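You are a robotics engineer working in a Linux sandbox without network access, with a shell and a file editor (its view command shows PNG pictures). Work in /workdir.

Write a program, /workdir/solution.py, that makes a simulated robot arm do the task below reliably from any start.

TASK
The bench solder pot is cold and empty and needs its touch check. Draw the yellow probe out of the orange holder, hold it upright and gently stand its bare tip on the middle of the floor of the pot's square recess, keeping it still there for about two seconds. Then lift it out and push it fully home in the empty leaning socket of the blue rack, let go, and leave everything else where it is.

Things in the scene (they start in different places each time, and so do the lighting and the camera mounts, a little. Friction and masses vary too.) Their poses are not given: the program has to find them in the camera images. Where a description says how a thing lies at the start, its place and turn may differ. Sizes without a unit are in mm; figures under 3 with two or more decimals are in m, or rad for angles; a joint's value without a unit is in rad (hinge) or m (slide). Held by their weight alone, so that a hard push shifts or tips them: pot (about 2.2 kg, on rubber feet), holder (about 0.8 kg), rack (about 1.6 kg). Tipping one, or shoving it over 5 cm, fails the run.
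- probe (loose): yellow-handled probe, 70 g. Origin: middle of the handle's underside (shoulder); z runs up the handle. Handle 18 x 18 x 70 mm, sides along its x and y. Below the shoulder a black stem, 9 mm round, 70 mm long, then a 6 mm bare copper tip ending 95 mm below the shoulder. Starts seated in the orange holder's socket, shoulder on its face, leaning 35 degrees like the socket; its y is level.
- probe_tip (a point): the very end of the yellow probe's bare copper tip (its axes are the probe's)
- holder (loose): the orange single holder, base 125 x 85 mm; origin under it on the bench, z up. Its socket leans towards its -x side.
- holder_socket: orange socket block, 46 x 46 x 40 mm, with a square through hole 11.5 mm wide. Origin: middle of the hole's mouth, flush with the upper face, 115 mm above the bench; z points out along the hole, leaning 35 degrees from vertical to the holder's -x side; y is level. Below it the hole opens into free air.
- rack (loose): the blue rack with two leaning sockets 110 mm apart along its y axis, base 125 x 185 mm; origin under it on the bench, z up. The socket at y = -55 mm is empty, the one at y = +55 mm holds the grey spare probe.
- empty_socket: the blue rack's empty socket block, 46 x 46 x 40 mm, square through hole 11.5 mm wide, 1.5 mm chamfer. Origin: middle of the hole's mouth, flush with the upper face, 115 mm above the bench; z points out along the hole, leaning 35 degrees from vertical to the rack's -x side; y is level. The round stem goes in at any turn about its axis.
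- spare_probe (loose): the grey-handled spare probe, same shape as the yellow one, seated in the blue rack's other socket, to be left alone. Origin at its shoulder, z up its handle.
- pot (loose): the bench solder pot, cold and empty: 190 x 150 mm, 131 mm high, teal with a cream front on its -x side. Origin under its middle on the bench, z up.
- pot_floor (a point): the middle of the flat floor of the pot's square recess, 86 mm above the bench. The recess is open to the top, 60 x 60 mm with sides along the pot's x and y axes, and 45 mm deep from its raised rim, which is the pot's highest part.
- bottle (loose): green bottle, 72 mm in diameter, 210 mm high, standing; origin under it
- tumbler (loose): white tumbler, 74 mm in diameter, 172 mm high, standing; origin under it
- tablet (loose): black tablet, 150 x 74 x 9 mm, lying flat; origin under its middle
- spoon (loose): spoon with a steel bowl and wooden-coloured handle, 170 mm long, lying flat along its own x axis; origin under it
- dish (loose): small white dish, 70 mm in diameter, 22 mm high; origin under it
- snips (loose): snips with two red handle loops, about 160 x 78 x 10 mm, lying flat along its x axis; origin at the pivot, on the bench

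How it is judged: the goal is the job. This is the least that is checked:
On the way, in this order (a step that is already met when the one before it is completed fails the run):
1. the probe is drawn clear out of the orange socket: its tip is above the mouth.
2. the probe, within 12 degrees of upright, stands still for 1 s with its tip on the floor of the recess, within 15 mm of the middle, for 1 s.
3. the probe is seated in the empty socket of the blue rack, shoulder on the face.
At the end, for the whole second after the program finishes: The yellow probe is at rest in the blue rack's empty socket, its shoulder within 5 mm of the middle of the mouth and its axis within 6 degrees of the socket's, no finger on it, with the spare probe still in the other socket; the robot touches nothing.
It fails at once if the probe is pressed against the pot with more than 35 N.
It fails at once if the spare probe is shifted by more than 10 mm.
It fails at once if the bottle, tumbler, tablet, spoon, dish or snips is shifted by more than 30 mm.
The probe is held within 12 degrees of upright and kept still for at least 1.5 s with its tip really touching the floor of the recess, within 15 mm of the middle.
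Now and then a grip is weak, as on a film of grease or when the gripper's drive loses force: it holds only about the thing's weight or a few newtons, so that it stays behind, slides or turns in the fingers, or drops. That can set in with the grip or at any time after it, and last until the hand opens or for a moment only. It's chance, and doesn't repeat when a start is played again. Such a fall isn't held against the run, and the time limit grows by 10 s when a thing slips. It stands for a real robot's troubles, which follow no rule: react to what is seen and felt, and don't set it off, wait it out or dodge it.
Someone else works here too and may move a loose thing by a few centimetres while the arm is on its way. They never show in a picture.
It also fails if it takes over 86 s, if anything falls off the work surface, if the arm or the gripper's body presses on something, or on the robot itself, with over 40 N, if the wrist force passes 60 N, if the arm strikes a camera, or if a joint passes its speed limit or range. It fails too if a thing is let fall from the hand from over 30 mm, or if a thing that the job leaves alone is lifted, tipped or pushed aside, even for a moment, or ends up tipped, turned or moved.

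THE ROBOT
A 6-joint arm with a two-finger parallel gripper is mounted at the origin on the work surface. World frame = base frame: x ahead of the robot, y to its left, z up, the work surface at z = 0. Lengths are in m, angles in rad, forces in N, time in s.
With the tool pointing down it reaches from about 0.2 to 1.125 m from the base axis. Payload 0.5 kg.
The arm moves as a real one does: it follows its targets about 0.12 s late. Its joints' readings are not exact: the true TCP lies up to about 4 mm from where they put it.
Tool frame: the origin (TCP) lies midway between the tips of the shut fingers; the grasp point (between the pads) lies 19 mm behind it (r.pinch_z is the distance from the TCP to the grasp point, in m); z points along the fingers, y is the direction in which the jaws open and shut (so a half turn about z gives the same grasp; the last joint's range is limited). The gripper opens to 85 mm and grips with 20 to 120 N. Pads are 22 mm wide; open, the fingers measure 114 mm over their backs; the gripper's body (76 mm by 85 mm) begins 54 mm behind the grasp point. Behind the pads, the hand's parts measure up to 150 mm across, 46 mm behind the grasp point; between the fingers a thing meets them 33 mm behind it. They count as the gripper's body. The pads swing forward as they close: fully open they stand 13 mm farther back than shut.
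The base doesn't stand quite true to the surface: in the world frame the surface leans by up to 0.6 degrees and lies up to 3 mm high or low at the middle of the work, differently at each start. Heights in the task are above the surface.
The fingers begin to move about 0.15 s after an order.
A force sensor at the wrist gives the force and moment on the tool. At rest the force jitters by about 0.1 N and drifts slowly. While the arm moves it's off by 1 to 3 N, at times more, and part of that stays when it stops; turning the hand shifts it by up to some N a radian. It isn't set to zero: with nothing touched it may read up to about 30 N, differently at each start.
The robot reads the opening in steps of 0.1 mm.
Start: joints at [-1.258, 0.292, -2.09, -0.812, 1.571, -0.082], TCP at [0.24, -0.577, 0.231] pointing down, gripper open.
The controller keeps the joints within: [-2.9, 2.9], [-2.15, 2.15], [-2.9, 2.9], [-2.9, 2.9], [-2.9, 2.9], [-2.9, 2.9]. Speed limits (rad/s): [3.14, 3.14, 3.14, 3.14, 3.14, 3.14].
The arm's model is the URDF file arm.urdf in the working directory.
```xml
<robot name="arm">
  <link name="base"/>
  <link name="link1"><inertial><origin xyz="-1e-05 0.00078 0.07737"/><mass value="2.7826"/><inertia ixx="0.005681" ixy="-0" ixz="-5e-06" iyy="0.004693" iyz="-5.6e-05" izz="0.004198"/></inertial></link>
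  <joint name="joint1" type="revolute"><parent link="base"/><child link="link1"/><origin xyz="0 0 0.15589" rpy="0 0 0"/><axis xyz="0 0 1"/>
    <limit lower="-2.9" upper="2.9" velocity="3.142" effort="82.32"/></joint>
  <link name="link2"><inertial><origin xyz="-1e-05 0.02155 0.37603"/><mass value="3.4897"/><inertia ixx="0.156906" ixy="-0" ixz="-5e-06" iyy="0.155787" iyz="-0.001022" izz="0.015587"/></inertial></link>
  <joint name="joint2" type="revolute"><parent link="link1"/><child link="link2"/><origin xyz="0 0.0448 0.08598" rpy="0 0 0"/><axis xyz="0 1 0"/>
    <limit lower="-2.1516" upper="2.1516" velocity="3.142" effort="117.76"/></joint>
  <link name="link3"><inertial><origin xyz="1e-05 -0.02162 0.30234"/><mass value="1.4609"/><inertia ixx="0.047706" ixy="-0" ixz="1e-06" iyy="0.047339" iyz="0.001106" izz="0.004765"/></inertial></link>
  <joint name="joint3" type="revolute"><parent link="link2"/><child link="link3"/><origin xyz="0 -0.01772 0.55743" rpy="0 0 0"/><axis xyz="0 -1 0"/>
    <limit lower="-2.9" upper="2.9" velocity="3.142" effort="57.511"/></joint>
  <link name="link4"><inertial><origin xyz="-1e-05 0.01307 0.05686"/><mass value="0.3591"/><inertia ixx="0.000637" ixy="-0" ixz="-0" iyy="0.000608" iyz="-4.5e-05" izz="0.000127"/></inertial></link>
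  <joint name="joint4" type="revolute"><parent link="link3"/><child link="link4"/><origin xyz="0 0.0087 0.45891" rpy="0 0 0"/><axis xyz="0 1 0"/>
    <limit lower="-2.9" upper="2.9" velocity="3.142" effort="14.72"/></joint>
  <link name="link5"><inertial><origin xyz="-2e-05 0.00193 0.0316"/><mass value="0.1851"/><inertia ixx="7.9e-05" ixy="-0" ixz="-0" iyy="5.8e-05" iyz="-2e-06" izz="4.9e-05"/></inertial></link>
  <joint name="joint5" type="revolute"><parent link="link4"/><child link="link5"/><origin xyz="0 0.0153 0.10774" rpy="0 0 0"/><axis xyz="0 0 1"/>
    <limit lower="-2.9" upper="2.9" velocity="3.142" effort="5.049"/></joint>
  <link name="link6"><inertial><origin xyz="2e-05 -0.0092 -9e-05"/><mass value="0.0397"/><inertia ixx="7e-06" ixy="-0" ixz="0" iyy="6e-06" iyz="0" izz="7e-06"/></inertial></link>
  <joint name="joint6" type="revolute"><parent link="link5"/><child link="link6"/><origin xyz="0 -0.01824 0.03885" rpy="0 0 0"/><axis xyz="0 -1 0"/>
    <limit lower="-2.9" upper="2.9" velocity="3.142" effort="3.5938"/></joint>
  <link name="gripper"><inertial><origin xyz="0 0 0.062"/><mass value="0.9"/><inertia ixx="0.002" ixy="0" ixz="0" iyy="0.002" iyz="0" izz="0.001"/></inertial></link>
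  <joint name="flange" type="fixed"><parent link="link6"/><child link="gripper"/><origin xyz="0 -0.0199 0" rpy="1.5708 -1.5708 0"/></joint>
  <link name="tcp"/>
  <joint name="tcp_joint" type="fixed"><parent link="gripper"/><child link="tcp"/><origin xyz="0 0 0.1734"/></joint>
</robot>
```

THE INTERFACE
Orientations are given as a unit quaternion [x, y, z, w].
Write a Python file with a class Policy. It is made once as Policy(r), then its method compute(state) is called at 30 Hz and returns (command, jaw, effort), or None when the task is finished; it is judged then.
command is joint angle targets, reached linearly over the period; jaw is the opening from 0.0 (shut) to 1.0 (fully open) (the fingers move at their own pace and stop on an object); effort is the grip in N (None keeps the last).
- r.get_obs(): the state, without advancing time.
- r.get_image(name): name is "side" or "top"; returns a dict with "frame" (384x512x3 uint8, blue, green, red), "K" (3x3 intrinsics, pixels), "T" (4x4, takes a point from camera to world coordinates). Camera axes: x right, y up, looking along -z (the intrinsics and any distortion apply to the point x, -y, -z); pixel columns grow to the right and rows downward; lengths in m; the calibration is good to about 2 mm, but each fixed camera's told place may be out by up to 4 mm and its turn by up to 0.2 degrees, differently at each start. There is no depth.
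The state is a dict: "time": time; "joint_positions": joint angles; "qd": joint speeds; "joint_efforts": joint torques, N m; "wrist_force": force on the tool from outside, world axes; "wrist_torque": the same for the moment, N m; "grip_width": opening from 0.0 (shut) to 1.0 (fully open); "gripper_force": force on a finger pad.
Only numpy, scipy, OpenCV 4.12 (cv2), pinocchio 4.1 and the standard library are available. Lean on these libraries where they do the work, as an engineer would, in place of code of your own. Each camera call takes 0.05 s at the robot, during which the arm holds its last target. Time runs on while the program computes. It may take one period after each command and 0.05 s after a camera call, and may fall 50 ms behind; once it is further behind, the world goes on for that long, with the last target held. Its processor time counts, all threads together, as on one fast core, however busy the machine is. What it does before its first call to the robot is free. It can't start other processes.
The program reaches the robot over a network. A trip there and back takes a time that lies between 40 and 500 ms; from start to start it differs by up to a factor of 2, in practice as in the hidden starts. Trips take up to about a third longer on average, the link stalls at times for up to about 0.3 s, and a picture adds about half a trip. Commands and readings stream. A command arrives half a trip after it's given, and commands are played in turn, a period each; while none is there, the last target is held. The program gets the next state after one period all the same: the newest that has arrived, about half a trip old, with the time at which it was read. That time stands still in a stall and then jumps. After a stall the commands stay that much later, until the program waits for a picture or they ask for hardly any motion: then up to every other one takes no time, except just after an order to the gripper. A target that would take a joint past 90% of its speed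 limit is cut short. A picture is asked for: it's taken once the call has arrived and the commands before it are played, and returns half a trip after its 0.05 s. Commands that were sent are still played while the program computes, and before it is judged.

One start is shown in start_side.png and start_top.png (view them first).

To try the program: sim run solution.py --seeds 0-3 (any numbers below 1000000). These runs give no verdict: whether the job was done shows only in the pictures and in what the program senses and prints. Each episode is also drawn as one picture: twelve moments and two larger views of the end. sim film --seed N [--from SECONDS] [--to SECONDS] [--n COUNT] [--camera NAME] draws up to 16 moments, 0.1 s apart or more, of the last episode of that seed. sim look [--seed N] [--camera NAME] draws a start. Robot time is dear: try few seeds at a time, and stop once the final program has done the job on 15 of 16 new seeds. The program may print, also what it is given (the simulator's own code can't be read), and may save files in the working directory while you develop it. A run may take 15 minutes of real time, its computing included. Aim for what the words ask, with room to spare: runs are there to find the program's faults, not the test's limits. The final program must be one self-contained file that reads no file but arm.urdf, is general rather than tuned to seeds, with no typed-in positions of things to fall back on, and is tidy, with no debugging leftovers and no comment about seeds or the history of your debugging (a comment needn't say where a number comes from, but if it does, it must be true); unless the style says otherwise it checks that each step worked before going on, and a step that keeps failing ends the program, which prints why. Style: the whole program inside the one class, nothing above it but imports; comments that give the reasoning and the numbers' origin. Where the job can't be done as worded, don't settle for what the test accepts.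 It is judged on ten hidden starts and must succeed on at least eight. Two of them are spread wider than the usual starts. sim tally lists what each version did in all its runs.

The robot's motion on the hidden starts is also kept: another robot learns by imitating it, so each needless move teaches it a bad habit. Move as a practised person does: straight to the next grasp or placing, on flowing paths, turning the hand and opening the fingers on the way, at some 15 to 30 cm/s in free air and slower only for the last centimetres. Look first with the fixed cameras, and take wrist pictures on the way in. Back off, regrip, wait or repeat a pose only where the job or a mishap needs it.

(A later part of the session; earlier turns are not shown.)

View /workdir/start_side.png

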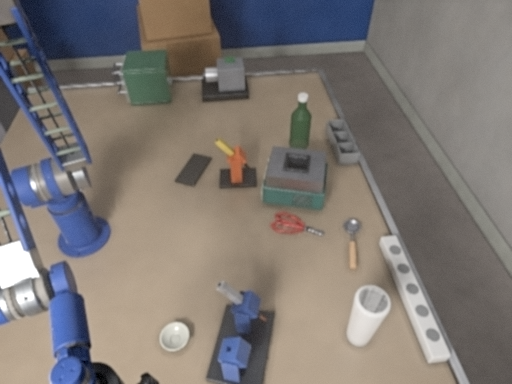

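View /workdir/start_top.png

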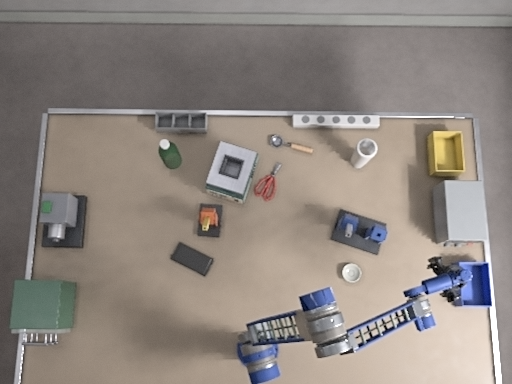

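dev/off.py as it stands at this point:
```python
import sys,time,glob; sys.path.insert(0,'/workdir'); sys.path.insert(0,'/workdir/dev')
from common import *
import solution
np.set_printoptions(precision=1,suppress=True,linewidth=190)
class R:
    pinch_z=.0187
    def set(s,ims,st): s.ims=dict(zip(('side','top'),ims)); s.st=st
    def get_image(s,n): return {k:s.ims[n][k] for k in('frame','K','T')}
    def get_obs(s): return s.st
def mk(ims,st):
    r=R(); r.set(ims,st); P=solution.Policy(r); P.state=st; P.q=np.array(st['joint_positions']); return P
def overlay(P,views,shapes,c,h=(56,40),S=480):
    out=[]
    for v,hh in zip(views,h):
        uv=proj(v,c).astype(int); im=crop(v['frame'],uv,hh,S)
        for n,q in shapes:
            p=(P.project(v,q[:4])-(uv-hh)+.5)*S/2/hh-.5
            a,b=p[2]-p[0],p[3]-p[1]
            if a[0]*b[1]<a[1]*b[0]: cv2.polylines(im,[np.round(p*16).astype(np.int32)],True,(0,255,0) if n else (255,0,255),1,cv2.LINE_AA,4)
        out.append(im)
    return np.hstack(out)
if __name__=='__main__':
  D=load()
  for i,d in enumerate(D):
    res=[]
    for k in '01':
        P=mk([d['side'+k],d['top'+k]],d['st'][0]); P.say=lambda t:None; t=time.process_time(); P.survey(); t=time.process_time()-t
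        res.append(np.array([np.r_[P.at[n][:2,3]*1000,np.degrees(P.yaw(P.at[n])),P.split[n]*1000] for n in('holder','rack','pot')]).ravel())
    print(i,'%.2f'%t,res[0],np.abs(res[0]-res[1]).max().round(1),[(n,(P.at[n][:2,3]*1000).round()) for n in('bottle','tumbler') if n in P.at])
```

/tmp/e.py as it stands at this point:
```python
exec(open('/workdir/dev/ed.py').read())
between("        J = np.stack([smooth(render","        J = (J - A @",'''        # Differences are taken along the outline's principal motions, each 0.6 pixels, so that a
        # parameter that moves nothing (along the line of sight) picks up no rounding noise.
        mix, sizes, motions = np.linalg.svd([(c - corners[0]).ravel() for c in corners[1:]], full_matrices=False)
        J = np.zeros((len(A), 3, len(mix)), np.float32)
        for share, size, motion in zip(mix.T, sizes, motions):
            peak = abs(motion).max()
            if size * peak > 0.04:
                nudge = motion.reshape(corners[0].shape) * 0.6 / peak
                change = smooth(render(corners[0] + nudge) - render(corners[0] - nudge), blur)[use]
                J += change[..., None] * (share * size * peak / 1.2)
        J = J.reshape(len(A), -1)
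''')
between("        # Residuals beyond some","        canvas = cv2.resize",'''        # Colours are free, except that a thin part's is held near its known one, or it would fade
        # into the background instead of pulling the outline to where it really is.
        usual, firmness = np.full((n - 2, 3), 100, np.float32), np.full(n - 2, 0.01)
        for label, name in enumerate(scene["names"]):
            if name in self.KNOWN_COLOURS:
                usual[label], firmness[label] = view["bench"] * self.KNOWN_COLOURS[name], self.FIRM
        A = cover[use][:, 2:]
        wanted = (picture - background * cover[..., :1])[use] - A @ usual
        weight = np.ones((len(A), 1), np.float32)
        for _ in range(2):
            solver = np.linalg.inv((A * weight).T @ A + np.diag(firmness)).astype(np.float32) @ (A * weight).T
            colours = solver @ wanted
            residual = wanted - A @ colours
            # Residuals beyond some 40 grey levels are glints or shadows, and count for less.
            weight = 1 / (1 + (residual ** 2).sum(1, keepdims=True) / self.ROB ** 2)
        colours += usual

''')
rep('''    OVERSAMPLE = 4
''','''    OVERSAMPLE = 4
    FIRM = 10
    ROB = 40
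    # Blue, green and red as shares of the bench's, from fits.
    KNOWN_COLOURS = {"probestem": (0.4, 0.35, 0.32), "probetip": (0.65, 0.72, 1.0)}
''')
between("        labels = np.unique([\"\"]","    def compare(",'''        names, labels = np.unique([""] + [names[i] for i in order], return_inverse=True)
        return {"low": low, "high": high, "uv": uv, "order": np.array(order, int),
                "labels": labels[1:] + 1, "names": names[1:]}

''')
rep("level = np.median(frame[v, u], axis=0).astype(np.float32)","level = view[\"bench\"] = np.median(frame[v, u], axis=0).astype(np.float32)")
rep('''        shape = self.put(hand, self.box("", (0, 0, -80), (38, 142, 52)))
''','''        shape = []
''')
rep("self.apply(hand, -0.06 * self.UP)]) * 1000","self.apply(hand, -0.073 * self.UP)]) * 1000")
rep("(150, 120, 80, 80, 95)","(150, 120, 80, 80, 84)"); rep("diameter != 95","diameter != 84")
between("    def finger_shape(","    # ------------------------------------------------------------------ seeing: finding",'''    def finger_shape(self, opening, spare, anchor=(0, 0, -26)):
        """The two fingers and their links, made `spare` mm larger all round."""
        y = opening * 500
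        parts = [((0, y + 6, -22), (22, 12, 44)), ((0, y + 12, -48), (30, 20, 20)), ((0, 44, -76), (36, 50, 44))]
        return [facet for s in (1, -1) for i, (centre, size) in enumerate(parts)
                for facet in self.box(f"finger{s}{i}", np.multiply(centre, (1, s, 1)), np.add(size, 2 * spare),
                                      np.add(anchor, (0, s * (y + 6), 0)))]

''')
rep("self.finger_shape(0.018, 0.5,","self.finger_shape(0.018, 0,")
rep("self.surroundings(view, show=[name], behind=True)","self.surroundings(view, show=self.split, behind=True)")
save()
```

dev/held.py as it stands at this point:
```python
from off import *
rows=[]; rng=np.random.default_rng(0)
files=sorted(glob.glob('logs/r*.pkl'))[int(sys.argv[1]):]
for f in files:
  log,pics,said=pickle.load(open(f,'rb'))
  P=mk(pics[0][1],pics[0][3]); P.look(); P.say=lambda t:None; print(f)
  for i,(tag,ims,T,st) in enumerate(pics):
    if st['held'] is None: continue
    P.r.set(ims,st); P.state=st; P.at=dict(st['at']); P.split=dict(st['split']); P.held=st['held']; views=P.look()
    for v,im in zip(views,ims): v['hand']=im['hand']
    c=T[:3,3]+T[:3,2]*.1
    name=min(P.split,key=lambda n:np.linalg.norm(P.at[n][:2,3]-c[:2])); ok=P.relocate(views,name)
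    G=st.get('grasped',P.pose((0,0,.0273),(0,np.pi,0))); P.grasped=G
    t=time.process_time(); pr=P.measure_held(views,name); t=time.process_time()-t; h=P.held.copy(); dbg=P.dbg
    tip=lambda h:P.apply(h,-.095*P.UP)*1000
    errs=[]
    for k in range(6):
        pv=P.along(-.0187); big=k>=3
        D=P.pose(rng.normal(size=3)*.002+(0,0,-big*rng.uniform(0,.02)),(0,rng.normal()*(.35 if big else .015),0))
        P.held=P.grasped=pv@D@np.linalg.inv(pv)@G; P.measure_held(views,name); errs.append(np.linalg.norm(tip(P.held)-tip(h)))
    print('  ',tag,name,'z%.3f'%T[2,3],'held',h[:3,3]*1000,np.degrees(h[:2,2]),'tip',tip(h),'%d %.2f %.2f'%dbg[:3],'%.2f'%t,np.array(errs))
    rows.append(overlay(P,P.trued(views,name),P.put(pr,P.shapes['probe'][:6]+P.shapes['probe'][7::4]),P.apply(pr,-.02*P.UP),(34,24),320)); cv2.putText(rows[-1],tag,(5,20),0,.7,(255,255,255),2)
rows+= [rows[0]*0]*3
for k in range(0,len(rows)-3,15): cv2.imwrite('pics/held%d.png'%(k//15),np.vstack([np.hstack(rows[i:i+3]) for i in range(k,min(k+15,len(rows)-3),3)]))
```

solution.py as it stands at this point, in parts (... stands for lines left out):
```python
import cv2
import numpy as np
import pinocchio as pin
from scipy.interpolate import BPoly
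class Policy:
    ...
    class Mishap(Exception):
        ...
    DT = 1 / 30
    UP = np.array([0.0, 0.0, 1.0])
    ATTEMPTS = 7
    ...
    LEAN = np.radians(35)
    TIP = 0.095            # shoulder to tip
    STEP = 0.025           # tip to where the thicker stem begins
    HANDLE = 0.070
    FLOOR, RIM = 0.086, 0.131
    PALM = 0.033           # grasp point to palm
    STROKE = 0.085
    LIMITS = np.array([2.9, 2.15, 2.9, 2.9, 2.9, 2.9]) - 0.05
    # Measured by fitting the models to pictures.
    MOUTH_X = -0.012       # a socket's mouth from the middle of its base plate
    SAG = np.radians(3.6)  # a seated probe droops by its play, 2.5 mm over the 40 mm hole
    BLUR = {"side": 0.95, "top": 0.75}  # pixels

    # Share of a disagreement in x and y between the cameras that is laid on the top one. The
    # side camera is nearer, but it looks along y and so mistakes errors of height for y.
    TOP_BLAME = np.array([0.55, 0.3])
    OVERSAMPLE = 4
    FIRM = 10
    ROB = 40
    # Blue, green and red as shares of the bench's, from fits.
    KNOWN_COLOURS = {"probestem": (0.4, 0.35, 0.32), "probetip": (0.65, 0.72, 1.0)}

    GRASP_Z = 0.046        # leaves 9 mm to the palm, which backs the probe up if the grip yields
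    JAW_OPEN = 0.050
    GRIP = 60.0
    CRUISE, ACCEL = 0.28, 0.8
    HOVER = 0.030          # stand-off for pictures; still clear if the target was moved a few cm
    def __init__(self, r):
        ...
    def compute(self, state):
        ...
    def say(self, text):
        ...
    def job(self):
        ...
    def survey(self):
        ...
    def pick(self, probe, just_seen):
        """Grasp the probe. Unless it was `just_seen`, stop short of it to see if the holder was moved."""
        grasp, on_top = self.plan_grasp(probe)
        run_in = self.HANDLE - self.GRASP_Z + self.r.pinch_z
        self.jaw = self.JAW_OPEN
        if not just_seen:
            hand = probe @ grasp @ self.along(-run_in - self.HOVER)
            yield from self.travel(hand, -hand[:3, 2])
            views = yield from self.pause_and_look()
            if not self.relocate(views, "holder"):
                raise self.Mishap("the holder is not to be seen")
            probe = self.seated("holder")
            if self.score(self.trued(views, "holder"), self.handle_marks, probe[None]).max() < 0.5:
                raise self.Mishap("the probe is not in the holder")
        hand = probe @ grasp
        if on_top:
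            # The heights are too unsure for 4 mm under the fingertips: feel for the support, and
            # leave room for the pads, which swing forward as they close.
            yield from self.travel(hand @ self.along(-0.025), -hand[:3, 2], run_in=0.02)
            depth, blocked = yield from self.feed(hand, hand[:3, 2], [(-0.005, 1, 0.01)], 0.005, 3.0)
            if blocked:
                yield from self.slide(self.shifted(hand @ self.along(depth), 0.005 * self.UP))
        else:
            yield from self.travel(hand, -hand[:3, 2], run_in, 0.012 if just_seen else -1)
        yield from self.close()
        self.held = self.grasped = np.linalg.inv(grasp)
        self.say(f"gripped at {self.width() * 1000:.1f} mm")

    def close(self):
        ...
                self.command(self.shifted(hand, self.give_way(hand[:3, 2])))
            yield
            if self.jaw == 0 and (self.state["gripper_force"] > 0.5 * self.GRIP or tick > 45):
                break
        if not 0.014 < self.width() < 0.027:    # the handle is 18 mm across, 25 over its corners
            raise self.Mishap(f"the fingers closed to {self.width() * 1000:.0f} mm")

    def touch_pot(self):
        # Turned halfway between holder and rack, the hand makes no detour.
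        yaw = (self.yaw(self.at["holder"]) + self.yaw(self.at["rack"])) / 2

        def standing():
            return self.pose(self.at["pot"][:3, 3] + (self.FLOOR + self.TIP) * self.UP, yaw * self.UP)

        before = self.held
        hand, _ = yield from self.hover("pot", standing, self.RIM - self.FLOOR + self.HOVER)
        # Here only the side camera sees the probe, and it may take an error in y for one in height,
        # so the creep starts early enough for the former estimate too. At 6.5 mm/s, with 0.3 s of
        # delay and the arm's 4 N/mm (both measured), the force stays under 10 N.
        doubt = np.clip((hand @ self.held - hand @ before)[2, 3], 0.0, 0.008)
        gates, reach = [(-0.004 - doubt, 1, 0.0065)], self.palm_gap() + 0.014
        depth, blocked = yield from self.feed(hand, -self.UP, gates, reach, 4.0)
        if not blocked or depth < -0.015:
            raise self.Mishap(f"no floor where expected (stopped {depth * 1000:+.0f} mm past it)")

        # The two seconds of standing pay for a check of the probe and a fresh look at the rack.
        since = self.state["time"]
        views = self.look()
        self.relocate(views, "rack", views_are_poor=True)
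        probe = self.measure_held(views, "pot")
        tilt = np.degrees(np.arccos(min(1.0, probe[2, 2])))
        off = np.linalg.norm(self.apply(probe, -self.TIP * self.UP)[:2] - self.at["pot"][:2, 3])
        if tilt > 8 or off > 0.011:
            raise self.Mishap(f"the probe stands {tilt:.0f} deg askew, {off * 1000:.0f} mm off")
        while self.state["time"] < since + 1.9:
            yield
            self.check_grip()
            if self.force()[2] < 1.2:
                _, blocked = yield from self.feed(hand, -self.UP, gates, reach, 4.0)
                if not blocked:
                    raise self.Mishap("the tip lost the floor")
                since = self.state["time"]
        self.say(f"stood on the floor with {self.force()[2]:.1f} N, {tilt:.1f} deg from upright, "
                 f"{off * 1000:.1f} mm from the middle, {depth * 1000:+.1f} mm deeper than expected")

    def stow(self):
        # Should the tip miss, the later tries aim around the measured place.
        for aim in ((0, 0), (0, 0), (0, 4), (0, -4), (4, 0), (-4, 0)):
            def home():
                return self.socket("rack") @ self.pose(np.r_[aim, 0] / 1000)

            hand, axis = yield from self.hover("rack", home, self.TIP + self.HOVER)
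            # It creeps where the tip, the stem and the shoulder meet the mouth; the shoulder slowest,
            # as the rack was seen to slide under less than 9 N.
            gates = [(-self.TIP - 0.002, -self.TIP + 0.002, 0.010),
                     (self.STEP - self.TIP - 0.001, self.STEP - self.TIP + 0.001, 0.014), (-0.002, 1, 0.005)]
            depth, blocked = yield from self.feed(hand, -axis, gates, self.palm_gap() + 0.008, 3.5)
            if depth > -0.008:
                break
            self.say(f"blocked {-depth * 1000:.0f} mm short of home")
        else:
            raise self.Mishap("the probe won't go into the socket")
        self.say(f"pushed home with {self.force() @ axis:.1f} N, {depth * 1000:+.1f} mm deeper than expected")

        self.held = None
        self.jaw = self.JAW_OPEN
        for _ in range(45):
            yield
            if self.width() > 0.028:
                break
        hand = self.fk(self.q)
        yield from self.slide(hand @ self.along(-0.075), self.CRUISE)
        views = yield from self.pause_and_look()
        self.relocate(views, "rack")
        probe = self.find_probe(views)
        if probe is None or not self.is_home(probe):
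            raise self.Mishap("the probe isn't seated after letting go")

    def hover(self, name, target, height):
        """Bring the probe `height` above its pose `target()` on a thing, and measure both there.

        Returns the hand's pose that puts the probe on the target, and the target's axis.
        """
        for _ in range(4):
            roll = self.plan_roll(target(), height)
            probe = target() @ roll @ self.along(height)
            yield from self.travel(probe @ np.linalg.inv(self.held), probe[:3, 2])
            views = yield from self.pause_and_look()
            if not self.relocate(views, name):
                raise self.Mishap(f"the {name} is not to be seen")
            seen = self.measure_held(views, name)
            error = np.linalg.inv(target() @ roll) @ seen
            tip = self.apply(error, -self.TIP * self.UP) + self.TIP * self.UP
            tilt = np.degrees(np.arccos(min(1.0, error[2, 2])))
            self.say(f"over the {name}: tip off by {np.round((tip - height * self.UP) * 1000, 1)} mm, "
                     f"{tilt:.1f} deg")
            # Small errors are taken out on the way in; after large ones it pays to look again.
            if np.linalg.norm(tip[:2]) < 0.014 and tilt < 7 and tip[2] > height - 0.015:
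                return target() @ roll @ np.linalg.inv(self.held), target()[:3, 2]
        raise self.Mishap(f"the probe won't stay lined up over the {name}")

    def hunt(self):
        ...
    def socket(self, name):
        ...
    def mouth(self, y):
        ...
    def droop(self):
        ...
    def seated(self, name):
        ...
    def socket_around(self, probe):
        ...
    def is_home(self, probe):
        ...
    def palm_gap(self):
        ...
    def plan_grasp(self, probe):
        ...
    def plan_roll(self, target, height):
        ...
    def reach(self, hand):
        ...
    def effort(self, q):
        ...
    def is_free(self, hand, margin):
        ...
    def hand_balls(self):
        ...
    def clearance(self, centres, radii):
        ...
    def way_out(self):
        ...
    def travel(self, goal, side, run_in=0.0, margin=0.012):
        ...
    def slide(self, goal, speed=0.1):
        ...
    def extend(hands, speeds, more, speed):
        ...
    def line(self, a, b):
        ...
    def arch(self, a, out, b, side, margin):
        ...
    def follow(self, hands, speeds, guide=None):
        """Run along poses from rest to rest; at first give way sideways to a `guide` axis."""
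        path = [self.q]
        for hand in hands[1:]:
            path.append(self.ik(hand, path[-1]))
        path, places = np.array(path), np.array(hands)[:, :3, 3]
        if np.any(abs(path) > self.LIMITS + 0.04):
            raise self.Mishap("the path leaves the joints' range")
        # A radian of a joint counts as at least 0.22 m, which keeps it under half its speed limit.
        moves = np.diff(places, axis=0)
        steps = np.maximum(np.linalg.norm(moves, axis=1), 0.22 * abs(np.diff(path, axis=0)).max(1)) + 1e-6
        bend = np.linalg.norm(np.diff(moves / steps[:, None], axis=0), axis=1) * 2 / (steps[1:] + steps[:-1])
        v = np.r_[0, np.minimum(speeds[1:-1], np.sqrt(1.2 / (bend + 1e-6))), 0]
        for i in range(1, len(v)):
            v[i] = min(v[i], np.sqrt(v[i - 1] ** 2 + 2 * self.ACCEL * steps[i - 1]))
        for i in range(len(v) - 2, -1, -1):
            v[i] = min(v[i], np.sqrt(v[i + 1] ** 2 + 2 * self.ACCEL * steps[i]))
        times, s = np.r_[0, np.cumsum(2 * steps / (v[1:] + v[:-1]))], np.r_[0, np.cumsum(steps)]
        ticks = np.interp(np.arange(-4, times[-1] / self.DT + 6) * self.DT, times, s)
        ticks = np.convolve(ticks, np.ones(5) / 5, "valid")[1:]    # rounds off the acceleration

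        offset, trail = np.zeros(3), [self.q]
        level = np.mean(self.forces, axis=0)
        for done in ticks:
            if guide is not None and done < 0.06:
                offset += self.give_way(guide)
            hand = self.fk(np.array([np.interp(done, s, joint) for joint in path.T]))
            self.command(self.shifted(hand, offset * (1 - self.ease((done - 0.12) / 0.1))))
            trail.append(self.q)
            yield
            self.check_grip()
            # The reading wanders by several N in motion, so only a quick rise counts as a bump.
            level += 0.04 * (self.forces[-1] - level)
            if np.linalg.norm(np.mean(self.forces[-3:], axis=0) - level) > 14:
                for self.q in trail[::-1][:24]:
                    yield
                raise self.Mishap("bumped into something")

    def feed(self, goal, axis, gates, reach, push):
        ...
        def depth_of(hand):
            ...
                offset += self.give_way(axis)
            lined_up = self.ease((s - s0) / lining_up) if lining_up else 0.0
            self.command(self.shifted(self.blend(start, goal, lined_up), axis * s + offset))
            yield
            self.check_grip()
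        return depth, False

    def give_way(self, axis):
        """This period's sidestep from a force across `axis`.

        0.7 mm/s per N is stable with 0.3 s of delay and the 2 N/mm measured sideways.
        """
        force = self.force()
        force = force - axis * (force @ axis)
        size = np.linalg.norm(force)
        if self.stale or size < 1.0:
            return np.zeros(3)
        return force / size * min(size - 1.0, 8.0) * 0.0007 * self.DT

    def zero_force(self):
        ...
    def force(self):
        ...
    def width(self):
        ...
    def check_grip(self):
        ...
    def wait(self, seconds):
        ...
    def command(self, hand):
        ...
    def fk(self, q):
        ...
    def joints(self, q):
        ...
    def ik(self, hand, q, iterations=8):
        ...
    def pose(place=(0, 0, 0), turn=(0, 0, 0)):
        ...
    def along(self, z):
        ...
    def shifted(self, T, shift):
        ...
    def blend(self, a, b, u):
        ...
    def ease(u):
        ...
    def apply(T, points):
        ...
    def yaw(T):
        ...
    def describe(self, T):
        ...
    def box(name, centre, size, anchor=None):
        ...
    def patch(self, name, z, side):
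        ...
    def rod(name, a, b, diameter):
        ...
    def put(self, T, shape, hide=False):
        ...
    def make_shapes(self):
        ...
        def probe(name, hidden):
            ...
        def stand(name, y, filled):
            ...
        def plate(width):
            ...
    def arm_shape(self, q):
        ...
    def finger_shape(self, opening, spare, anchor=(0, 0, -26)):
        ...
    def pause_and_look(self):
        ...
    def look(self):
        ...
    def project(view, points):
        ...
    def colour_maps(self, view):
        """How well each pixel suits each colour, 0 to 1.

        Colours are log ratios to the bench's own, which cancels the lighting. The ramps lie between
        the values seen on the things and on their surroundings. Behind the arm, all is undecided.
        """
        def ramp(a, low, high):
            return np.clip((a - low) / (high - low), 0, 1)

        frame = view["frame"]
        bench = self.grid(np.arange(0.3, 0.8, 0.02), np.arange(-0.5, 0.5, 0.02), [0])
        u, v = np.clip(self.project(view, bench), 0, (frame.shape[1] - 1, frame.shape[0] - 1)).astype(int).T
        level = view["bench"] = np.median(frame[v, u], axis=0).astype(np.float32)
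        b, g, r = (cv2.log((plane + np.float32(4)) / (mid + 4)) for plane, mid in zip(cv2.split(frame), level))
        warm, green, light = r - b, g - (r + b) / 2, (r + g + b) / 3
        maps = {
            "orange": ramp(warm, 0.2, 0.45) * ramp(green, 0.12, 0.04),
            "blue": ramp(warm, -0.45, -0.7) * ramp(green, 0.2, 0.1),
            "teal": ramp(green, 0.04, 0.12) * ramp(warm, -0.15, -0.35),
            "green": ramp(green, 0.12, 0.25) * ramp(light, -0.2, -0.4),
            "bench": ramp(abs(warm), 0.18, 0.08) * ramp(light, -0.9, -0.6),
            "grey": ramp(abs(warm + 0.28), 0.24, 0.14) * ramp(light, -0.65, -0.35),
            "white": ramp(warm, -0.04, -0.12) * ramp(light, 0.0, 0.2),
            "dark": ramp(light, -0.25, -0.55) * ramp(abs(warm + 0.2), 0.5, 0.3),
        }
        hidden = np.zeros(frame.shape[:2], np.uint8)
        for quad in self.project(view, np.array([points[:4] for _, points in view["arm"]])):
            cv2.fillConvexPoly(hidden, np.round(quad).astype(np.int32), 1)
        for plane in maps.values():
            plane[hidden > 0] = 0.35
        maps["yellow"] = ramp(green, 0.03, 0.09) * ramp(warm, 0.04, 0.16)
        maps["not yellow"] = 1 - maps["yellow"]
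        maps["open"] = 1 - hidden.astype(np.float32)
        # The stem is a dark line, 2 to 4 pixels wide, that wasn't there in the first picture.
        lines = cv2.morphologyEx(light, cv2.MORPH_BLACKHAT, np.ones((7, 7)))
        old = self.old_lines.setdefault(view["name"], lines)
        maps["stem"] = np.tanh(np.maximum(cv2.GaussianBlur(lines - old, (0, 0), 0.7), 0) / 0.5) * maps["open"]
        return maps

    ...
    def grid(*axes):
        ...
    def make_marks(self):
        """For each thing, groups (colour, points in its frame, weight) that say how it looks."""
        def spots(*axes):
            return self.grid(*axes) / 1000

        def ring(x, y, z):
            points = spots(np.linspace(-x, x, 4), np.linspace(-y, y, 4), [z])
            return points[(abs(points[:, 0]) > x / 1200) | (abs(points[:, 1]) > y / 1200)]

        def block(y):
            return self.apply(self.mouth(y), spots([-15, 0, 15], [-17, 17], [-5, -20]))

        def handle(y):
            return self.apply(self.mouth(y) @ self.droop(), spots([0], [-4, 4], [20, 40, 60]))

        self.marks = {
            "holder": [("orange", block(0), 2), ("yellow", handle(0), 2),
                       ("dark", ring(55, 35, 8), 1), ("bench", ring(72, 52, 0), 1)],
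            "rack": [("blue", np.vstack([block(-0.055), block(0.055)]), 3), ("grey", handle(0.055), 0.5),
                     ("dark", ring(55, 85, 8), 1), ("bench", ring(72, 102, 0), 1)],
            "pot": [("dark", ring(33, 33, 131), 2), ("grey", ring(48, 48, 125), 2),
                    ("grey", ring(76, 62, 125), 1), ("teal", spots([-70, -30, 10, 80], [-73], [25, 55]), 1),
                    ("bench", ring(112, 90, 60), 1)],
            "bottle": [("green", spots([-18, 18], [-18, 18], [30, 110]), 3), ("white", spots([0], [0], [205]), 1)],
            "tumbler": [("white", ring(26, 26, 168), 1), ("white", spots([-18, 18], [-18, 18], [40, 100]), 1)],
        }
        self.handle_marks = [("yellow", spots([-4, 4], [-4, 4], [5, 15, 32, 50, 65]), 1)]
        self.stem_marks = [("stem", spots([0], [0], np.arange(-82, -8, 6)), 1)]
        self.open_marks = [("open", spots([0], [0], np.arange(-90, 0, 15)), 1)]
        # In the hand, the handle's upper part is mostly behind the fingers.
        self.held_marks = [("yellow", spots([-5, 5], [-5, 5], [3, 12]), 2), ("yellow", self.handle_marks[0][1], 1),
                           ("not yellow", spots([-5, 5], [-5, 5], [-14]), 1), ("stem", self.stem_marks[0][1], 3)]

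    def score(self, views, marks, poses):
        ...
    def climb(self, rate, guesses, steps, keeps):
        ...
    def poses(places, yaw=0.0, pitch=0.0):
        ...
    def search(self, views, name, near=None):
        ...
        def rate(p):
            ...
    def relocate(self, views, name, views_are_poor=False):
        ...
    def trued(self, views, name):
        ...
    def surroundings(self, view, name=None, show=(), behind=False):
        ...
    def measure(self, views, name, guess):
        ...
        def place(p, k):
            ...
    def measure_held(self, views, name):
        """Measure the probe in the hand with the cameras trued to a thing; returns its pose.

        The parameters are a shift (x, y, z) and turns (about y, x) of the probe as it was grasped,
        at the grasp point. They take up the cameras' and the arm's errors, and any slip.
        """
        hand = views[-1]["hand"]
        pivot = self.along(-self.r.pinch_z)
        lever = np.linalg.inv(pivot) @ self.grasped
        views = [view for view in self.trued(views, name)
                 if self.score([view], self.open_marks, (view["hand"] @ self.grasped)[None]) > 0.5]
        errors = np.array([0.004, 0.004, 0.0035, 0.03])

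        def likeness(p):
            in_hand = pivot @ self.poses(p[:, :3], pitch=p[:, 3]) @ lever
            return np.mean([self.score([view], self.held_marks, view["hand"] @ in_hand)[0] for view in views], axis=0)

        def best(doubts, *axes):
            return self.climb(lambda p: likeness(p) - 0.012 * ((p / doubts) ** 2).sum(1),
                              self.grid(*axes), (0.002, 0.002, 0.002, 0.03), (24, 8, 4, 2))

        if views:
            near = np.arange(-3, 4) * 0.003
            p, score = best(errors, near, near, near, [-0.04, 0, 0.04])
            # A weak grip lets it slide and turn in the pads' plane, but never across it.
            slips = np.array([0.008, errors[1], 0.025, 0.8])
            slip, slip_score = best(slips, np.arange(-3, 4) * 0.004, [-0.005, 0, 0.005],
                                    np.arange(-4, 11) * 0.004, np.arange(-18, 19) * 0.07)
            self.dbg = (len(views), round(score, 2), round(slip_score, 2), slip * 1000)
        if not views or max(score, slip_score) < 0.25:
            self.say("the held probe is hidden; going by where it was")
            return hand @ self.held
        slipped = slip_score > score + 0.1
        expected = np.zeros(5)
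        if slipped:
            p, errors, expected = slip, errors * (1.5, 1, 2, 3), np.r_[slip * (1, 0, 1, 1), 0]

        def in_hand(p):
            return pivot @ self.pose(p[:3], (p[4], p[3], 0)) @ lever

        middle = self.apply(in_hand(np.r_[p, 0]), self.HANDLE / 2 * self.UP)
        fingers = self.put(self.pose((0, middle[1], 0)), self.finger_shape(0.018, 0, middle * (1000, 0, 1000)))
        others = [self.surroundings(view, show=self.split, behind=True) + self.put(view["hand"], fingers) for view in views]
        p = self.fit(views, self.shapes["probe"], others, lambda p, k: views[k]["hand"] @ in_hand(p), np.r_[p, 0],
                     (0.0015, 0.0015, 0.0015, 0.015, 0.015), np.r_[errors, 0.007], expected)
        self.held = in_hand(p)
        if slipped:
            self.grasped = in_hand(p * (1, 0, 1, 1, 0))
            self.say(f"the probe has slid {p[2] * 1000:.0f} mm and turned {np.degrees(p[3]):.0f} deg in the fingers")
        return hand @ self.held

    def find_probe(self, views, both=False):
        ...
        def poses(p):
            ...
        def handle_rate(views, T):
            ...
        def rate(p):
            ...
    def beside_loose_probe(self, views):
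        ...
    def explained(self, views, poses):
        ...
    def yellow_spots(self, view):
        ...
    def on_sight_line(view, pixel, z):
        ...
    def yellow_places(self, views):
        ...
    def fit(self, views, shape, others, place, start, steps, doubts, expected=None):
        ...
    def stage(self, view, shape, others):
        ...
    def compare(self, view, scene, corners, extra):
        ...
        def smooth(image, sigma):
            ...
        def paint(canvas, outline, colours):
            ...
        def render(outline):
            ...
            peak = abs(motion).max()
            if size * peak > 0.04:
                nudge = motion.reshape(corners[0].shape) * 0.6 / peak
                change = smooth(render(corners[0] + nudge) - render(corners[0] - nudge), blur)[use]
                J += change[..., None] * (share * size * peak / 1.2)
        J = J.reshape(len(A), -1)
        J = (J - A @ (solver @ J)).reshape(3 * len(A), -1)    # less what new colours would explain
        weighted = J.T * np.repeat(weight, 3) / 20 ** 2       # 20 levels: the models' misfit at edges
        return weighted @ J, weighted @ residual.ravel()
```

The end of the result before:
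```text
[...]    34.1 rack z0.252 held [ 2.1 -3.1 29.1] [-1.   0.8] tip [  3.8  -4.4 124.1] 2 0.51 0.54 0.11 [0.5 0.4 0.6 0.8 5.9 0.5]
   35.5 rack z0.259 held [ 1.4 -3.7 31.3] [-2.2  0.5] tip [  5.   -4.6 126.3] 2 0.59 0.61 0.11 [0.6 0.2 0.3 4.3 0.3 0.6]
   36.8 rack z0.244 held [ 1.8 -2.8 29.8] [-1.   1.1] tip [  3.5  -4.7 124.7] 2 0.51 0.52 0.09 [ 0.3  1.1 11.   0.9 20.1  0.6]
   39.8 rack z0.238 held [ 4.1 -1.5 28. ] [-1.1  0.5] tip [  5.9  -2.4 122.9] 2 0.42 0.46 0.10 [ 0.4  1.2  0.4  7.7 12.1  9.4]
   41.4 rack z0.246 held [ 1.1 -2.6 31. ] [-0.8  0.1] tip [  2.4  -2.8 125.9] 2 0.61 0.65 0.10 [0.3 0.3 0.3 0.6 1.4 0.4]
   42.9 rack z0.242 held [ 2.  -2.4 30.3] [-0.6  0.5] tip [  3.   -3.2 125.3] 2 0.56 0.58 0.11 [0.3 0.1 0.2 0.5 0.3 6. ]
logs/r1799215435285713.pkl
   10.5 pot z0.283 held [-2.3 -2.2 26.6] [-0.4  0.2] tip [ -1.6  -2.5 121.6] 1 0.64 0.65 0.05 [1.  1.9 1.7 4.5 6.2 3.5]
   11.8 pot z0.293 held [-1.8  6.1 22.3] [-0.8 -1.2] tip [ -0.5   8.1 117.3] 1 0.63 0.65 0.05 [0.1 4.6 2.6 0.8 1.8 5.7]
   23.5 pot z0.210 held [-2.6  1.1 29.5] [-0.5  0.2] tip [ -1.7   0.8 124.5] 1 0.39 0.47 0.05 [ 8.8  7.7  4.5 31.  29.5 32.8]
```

```bash
cd /workdir; sim tally | tail -2; python dev/plot.py logs/r1799215413787596.pkl 5 14; sim film --seed 2 --from 7 --to 10 --n 8
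```

View /workdir/pics/plot.png

```text
version 4, dev/wrap.py: 5 runs, on seeds 1-5; peak wrist force 15 N, highest fall 0 mm, largest shift of a thing to be left alone 2 mm
The program as it stands hasn't run.
picture: /workdir/pics/part_0_2.png
```

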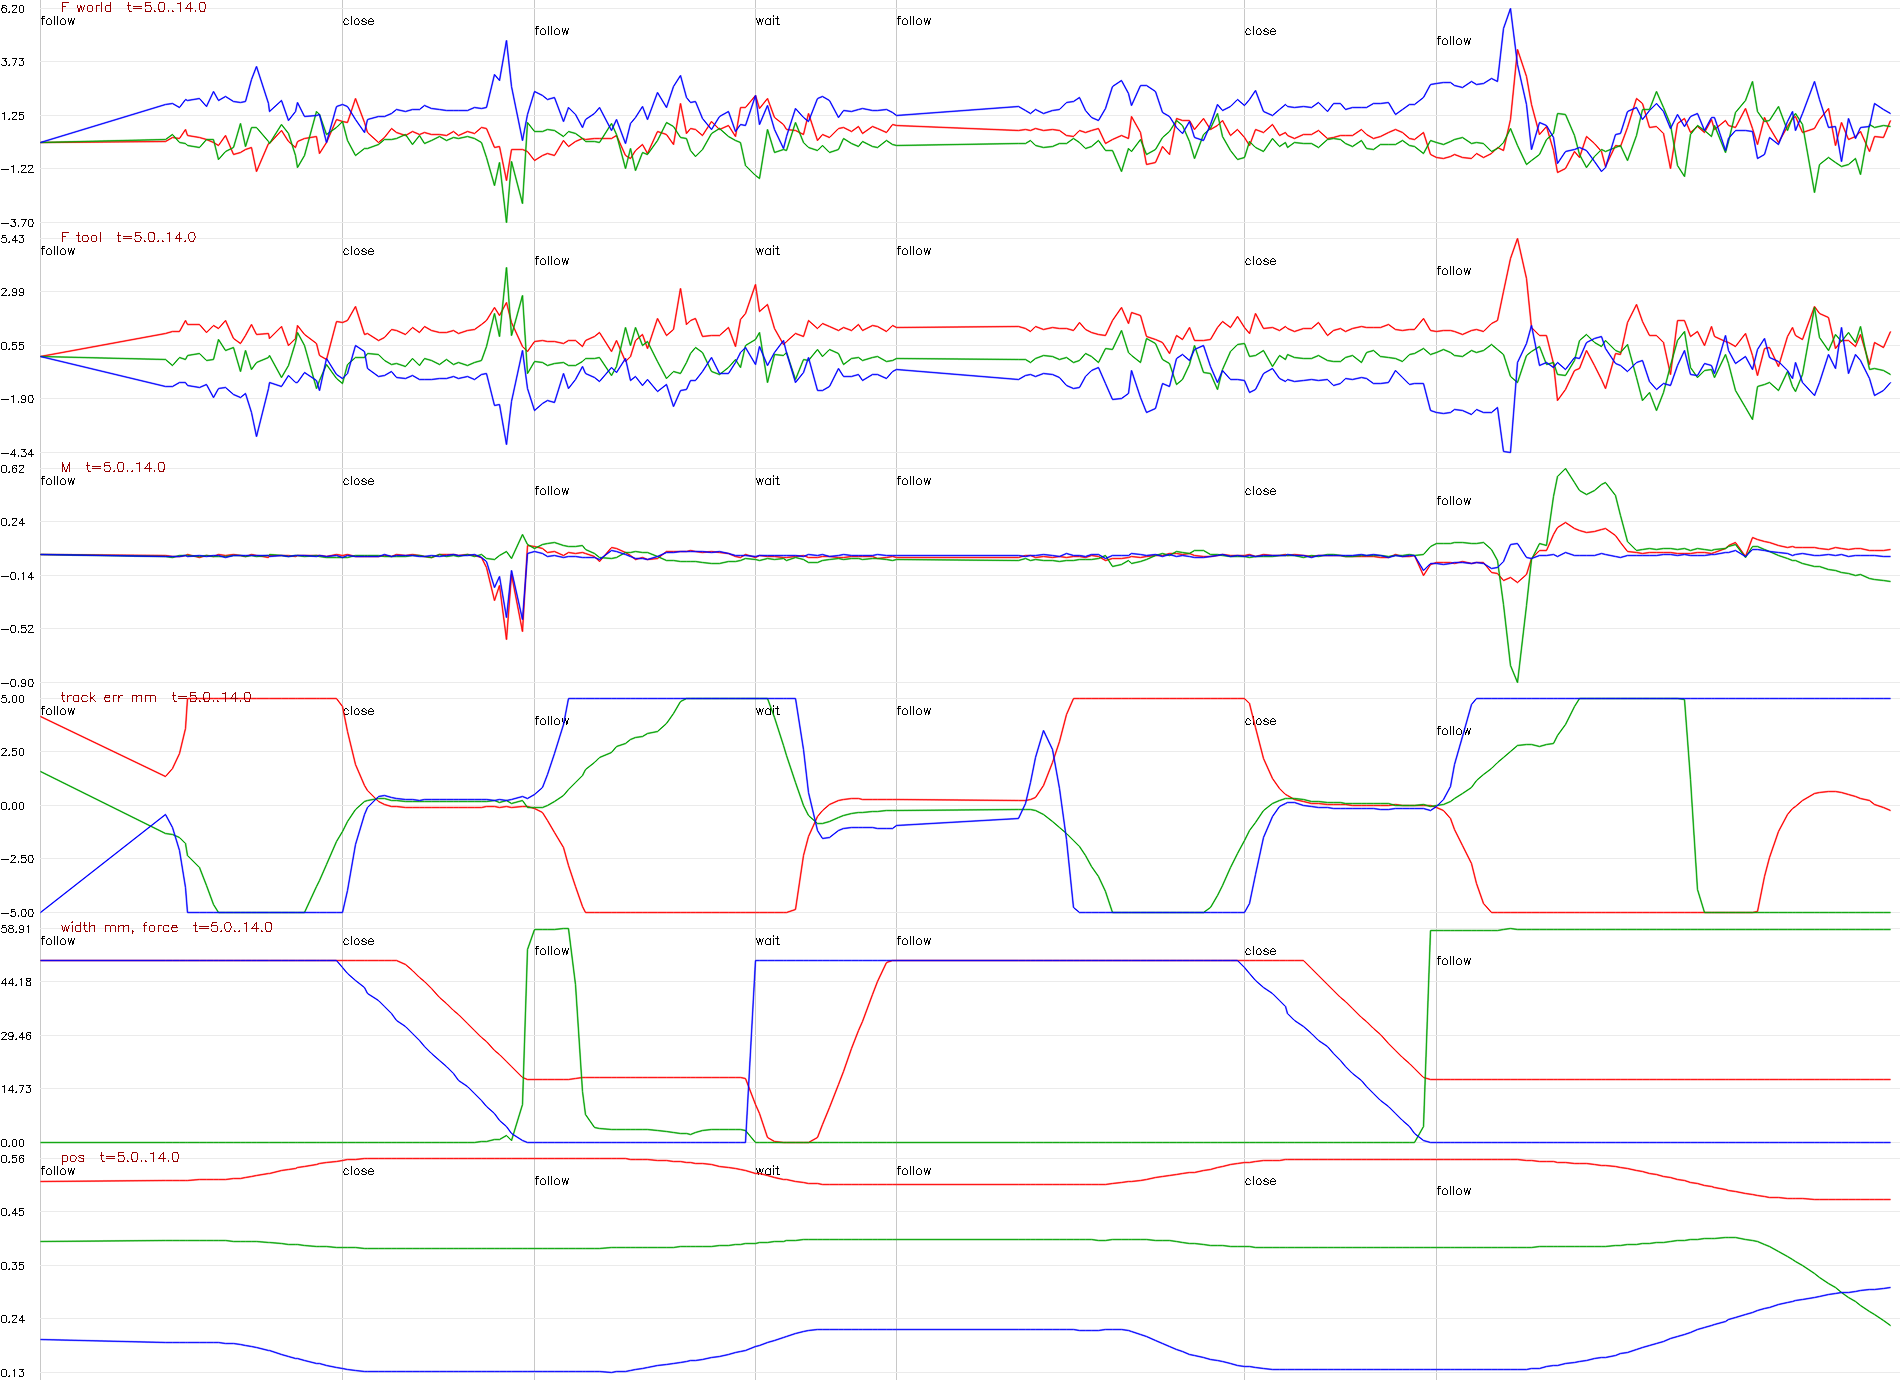

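```bash
cd /workdir; cat > /tmp/e.py <<'E'
exec(open('/workdir/dev/ed.py').read())
between("    def feed(","    def give_way(",'''    def feed(self, goal, axis, gates, reach):
        """Advance along `axis` through the hand's pose `goal` until something steadily resists.

        Depths count from the goal. `gates` are stretches (from, to, speed) where contact is to be
        expected and the hand creeps; the last one lasts up to `reach`. On contact the target just
        stops: the joints stick over some 3 mm, so easing off would only make the force hunt, and the
        creep's speed sets the force instead. Returns the depth and whether it was blocked.
        """
        def depth_of(hand):
            return (hand[:3, 3] - goal[:3, 3]) @ axis

        start = self.fk(self.q)
        s = s0 = depth_of(start)
        start = self.shifted(start, -axis * s0)
        lining_up = np.clip(gates[0][0] - 0.004 - s0, 0.0, 0.028)
        sideways = np.linalg.norm(start[:3, 3] - goal[:3, 3])
        offset, v, pressed = np.zeros(3), 0.0, 0
        for tick in range(600):
            depth = depth_of(self.fk(self.state["joint_positions"]))
            if tick <= 5 and lining_up:
                self.zero_force()    # these readings date from before the arm began to move
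            resistance = -self.force() @ axis
            # The noise grows with speed: about 0.3 N at a creep and 1 N at 5 cm/s.
            if tick > 5 and resistance > 1.3 + 40 * v:
                pressed, v = pressed + (not self.stale), 0.0
                s = min(s, depth + 0.003)    # drop the lead that the delay has built up
                if pressed > 11 and resistance > 2.0:    # the delay is over and it hasn't given way
                    return depth, True
                if pressed > 11:
                    s += 0.002 * self.DT
            else:
                pressed = 0
                self.tare = self.tare - 0.05 * resistance * axis    # follows the sensor's drift
                # The target slows for a gate ahead, and speeds up when the hand itself is through.
                limit = min(creep + 5 * max(first - s, depth - last, 0) for first, last, creep in gates)
                if s - s0 < lining_up:
                    limit = min(limit, 0.07 * lining_up / (sideways + 1e-6))
                v = min(limit, 0.13, v + 0.5 * self.DT)
                # In a stall of the link the target mustn't run on into a contact.
                if v > 0.02 or (self.stale < 3 and s - depth < 0.004 + 0.4 * v):
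                    s += v * self.DT
                if depth > reach:
                    return depth, False
            if len(gates) > 1 and gates[0][0] < depth < gates[-1][0]:
                offset += self.give_way(axis)
            lined_up = self.ease((s - s0) / lining_up) if lining_up else 0.0
            self.command(self.shifted(self.blend(start, goal, lined_up), axis * s + offset))
            yield
            self.check_grip()
        return depth, False

''')
rep("0.01)], 0.005, 3.0)","0.008)], 0.005)")
rep("self.palm_gap() + 0.008, 3.5)","self.palm_gap() + 0.008)")
between("        before = self.held\n","    def stow(",'''        hand, _ = yield from self.hover("pot", standing, self.RIM - self.FLOOR + self.HOVER)
        # The floor's height is good to about 5 mm. Creeping at 5 mm/s, with 0.3 s of delay and the
        # arm's 4 to 6 N/mm (both measured), keeps the force under 10 N.
        gates, reach = [(-0.005, 1, 0.005)], self.palm_gap() + 0.014
        for _ in range(3):
            depth, blocked = yield from self.feed(hand, -self.UP, gates, reach)
            if not blocked or depth < -0.02:
                raise self.Mishap(f"no floor where expected (stopped {depth * 1000:+.0f} mm past it)")
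            # The two seconds of standing pay for a check of the pot and a fresh look at the rack.
            until = self.state["time"] + 1.9
            views = self.look()
            for name in ("pot", "rack"):
                self.relocate(views, name, views_are_poor=True)
            tip = self.apply(views[-1]["hand"] @ self.held, -self.TIP * self.UP)
            off = np.linalg.norm(tip[:2] - self.at["pot"][:2, 3])
            if off > 0.010:
                raise self.Mishap(f"the tip stands {off * 1000:.0f} mm from the middle of the floor")
            while self.state["time"] < until and self.force()[2] > 1.0:
                yield
                self.check_grip()
            if self.force()[2] > 1.0:
                self.say(f"stood on the floor with {self.force()[2]:.1f} N, {depth * 1000:+.1f} mm deeper than expected")
                return
        raise self.Mishap("the tip keeps losing the floor")

''')
rep('''            # Small errors are taken out on the way in; after large ones it pays to look again.
            if np.linalg.norm(tip[:2]) < 0.014 and tilt < 7 and tip[2] > height - 0.015:''','''            # A sidestep is taken on the way in, but after turning the hand it pays to look again.
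            if np.linalg.norm(tip[:2]) < 0.045 and tilt < 7 and tip[2] > height - 0.012:''')
rep('''            self.check_grip()
            # The reading wanders''','''            if guide is not None and done < 0.05 and self.state["gripper_force"] < self.GRIP / 4:
                yield from self.regrip(hands[0])
                raise self.Mishap("the grip went weak; the probe was put back and gripped afresh")
            self.check_grip()
            # The reading wanders''')
rep('''    def touch_pot(self):''','''    def regrip(self, hand):
        """Let the probe back into its socket, return to `hand` and close on it again."""
        self.held, self.jaw = None, 0.034
        yield from self.slide(hand)
        yield from self.wait(0.3)
        yield from self.close()
        self.held = self.grasped

    def touch_pot(self):''')
rep('''        lines = cv2.morphologyEx(light, cv2.MORPH_BLACKHAT, np.ones((7, 7)))
        old = self.old_lines.setdefault(view["name"], lines)
        maps["stem"] = np.tanh(np.maximum(cv2.GaussianBlur(lines - old, (0, 0), 0.7), 0) / 0.5) * maps["open"]
''','''        for part, plane, kind, full in (("stem", light, cv2.MORPH_BLACKHAT, 0.5), ("tip", warm, cv2.MORPH_TOPHAT, 0.35)):
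            lines = cv2.morphologyEx(plane, kind, np.ones((7, 7)))
            new = cv2.GaussianBlur(lines - self.old_lines.setdefault((view["name"], part), lines), (0, 0), 0.7)
            maps[part] = np.tanh(np.maximum(new, 0) / full) * maps["open"] * maps["not yellow"]
''')
rep("# The stem is a dark line, 2 to 4 pixels wide, that wasn't there in the first picture.","# Stem and tip are a dark and a reddish line, 2 to 4 pixels wide, that the first picture lacks.")
rep('''np.arange(-82, -8, 6)), 1)]''','''np.arange(-68, -8, 6)), 3),
                           ("tip", spots([0], [0], np.arange(-90, -72, 5)), 1.5)]''')
rep(''', ("stem", self.stem_marks[0][1], 3)]''',''', *self.stem_marks]''')
rep("/ 20 ** 2       # 20 levels","/ 35 ** 2       # 35 levels")
rep("0.0035, 0.03])","0.0035, 0.02])")
rep("[0.55, 0.3]","[0.55, 0.42]")
save()
E
python /tmp/e.py; export OMP_NUM_THREADS=1 OPENBLAS_NUM_THREADS=1; sed -i "s/if st\['held'\] is None: continue/if st['held'] is None or T[2,3]<.222: continue/" dev/held.py; python dev/held.py 0; python dev/off.py | cut -c1-125
```

```text
logs/r1799215190933203.pkl
   10.0 pot z0.283 held [ 1.8 -4.6 22.9] [-0.5  0.1] tip [  2.6  -4.7 117.8] 1 0.52 0.53 0.04 [1.2 0.9 3.3 3.2 7.8 2.6]
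   17.1 rack z0.231 held [ 0.6 -5.3 23.8] [-0.4 -0.3] tip [  1.3  -4.7 118.8] 2 0.56 0.57 0.10 [0.2 0.2 0.1 0.1 0.2 0.3]
logs/r1799215382018368.pkl
   9.9 pot z0.283 held [-3.   0.3 27.8] [-0.9 -0.2] tip [ -1.5   0.6 122.8] 1 0.62 0.65 0.05 [3.5 3.6 0.9 3.4 3.4 1.1]
   11.1 pot z0.299 held [-2.2  1.5 29. ] [-0.8 -0.1] tip [ -0.9   1.7 124. ] 1 0.65 0.68 0.04 [2.1 0.6 0.8 4.2 2.7 1. ]
   20.8 rack z0.253 held [-1.  -0.4 26.9] [-1.3  0.5] tip [  1.1  -1.2 121.9] 2 0.61 0.61 0.06 [0.1 0.1 0.1 0.1 0.8 0.2]
logs/r1799215385387704.pkl
   11.0 pot z0.283 held [ 2.2  0.2 26.5] [-0.  -0.1] tip [  2.2   0.3 121.5] 1 0.57 0.59 0.04 [1.3 1.2 0.5 1.3 1.3 5.2]
   17.8 rack z0.235 held [-0.1 -0.6 28.2] [-0.1  0.4] tip [  0.   -1.3 123.2] 2 0.51 0.51 0.11 [ 0.3  0.2  0.2  0.2 85.   0.4]
logs/r1799215413787596.pkl
   14.9 pot z0.283 held [ 5.  -3.8 25.2] [0.4 0. ] tip [  4.4  -3.9 120.2] 1 0.62 0.64 0.04 [4.4 4.1 1.8 5.  2.6 3.4]
   21.6 pot z0.298 held [ 4.2 -2.6 25.4] [-2.3  0.1] tip [  7.9  -2.7 120.3] 1 0.61 0.64 0.04 [1.  4.7 2.2 0.3 0.3 0.2]
   22.9 pot z0.298 held [ 5.3 -2.1 26.8] [1. 0.] tip [  3.5  -2.1 121.7] 1 0.57 0.60 0.05 [3.5 1.4 0.7 1.1 4.6 1.2]
   34.1 rack z0.252 held [ 1.7 -3.5 29.3] [-1.4  0.6] tip [  4.1  -4.5 124.3] 2 0.47 0.50 0.10 [0.5 0.2 0.2 0.3 1.7 0.3]
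   35.5 rack z0.259 held [ 1.6 -3.9 31.3] [-1.1  0.3] tip [  3.4  -4.5 126.3] 2 0.54 0.55 0.11 [0.7 0.8 1.4 0.5 0.7 2.6]
   36.8 rack z0.244 held [ 1.7 -3.  30. ] [-1.   0.6] tip [  3.4  -4.1 125. ] 2 0.46 0.48 0.10 [3.1 0.2 0.5 0.8 9.1 0.3]
   39.8 rack z0.238 held [ 3.7 -1.8 28. ] [-1.6  0.2] tip [  6.4  -2.2 122.9] 2 0.38 0.42 0.08 [0.5 0.4 0.5 6.8 6.3 5.8]
   41.4 rack z0.246 held [ 1.  -2.9 30.7] [-0.6  0.1] tip [  2.   -3.  125.7] 2 0.59 0.60 0.08 [0.2 0.2 0.7 0.3 0.4 0.1]
   42.9 rack z0.242 held [ 2.  -2.4 30.1] [-0.5  0.2] tip [  2.9  -2.7 125.1] 2 0.50 0.52 0.10 [0.2 0.4 0.6 2.  3.  0.5]
logs/r1799215435285713.pkl
   10.5 pot z0.283 held [-2.  -1.7 26.4] [-0.2  0.1] tip [ -1.6  -1.8 121.4] 1 0.62 0.63 0.03 [5.7 0.7 2.5 0.3 1.  5.7]
   11.8 pot z0.293 held [-1.9  2.3 25.7] [-0.8 -0.4] tip [ -0.5   3.  120.7] 1 0.59 0.61 0.04 [0.2 0.4 5.1 4.9 1.9 3.8]
0 0.21 [ 432.2  326.7   -3.4    4.2  -14.8  576.9 -286.1    1.5    4.3  -13.2  455.8  114.6   15.3    4.2  -16.7] 0.1 [('bott
1 0.20 [ 401.   272.4    9.4   -7.2    2.6  515.  -186.5  -19.8   -4.6    0.   668.4  -27.2  -16.7   -4.    -1.8] 0.1 [('bott
2 0.21 [ 550.8  405.7  -17.4   -0.2    4.7  599.7 -272.6   10.2    2.9    3.7  605.9  -15.9   -0.1    2.2    3.4] 0.1 [('bott
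3 0.22 [ 513.4  180.9   -3.9    0.3    3.4  515.3 -392.4    9.8    2.3   -3.3  614.1 -116.9  -14.3    2.4   -1.5] 0.1 [('bott
4 0.22 [ 436.7  296.   -13.7    1.2   -4.4  558.1 -340.9    0.9   -0.5    0.4  501.3    7.3    3.     1.3   -2.7] 0.2 [('bott
5 0.21 [ 584.7  369.3  -17.8   -4.8    3.9  628.2 -246.2  -13.7   -3.7    0.5  466.5   13.5  -13.8   -1.3   -0.8] 0.1 [('bott
6 0.20 [ 547.4  175.5   13.8   -3.7    5.8  400.5 -274.7   -8.3   -2.     1.4  519.6  -60.2   -9.2   -1.4    3. ] 0.1 [('bott
7 0.20 [ 547.  -241.    -5.3   -1.6   -3.7  502.1  174.3   -9.5   -1.7   -5.3  532.2  -60.9    9.5   -0.3   -5.3] 0.1 [('bott
8 0.20 [ 613.5 -159.9   -7.4    1.4    7.5  527.6  349.    13.9    3.6    8.   499.    73.    -4.3    3.7    8.1] 0.2 [('bott
9 0.20 [ 441.1 -185.3   17.2   -8.3    1.8  536.8  206.2  -17.2  -10.1   -1.1  618.5  -14.8    9.5   -7.9   -1.1] 0.1 [('bott
10 0.21 [ 405.1 -360.8   13.5   -0.9    5.6  620.6  217.2    2.7   -1.6   10.   512.   -47.1   -9.1    0.4    6.2] 0.1 [('tum
11 0.21 [ 517.3 -363.9  -14.9    6.7    0.4  420.2  367.7    0.6    6.9   -0.7  608.8   21.   -16.     8.2   -2.1] 0.1 [('bot
12 0.20 [ 464.1  407.8  -15.1   -9.    -2.6  482.9 -219.6    1.8   -5.     0.3  535.5   18.5  -10.9   -4.5    0.5] 0.1 [('bot
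13 0.20 [ 541.3 -295.4    1.1   -7.2    1.1  575.5  235.1   -2.5   -8.1    0.7  641.   -20.1   14.9   -6.6   -1.6] 0.1 [('bot
```

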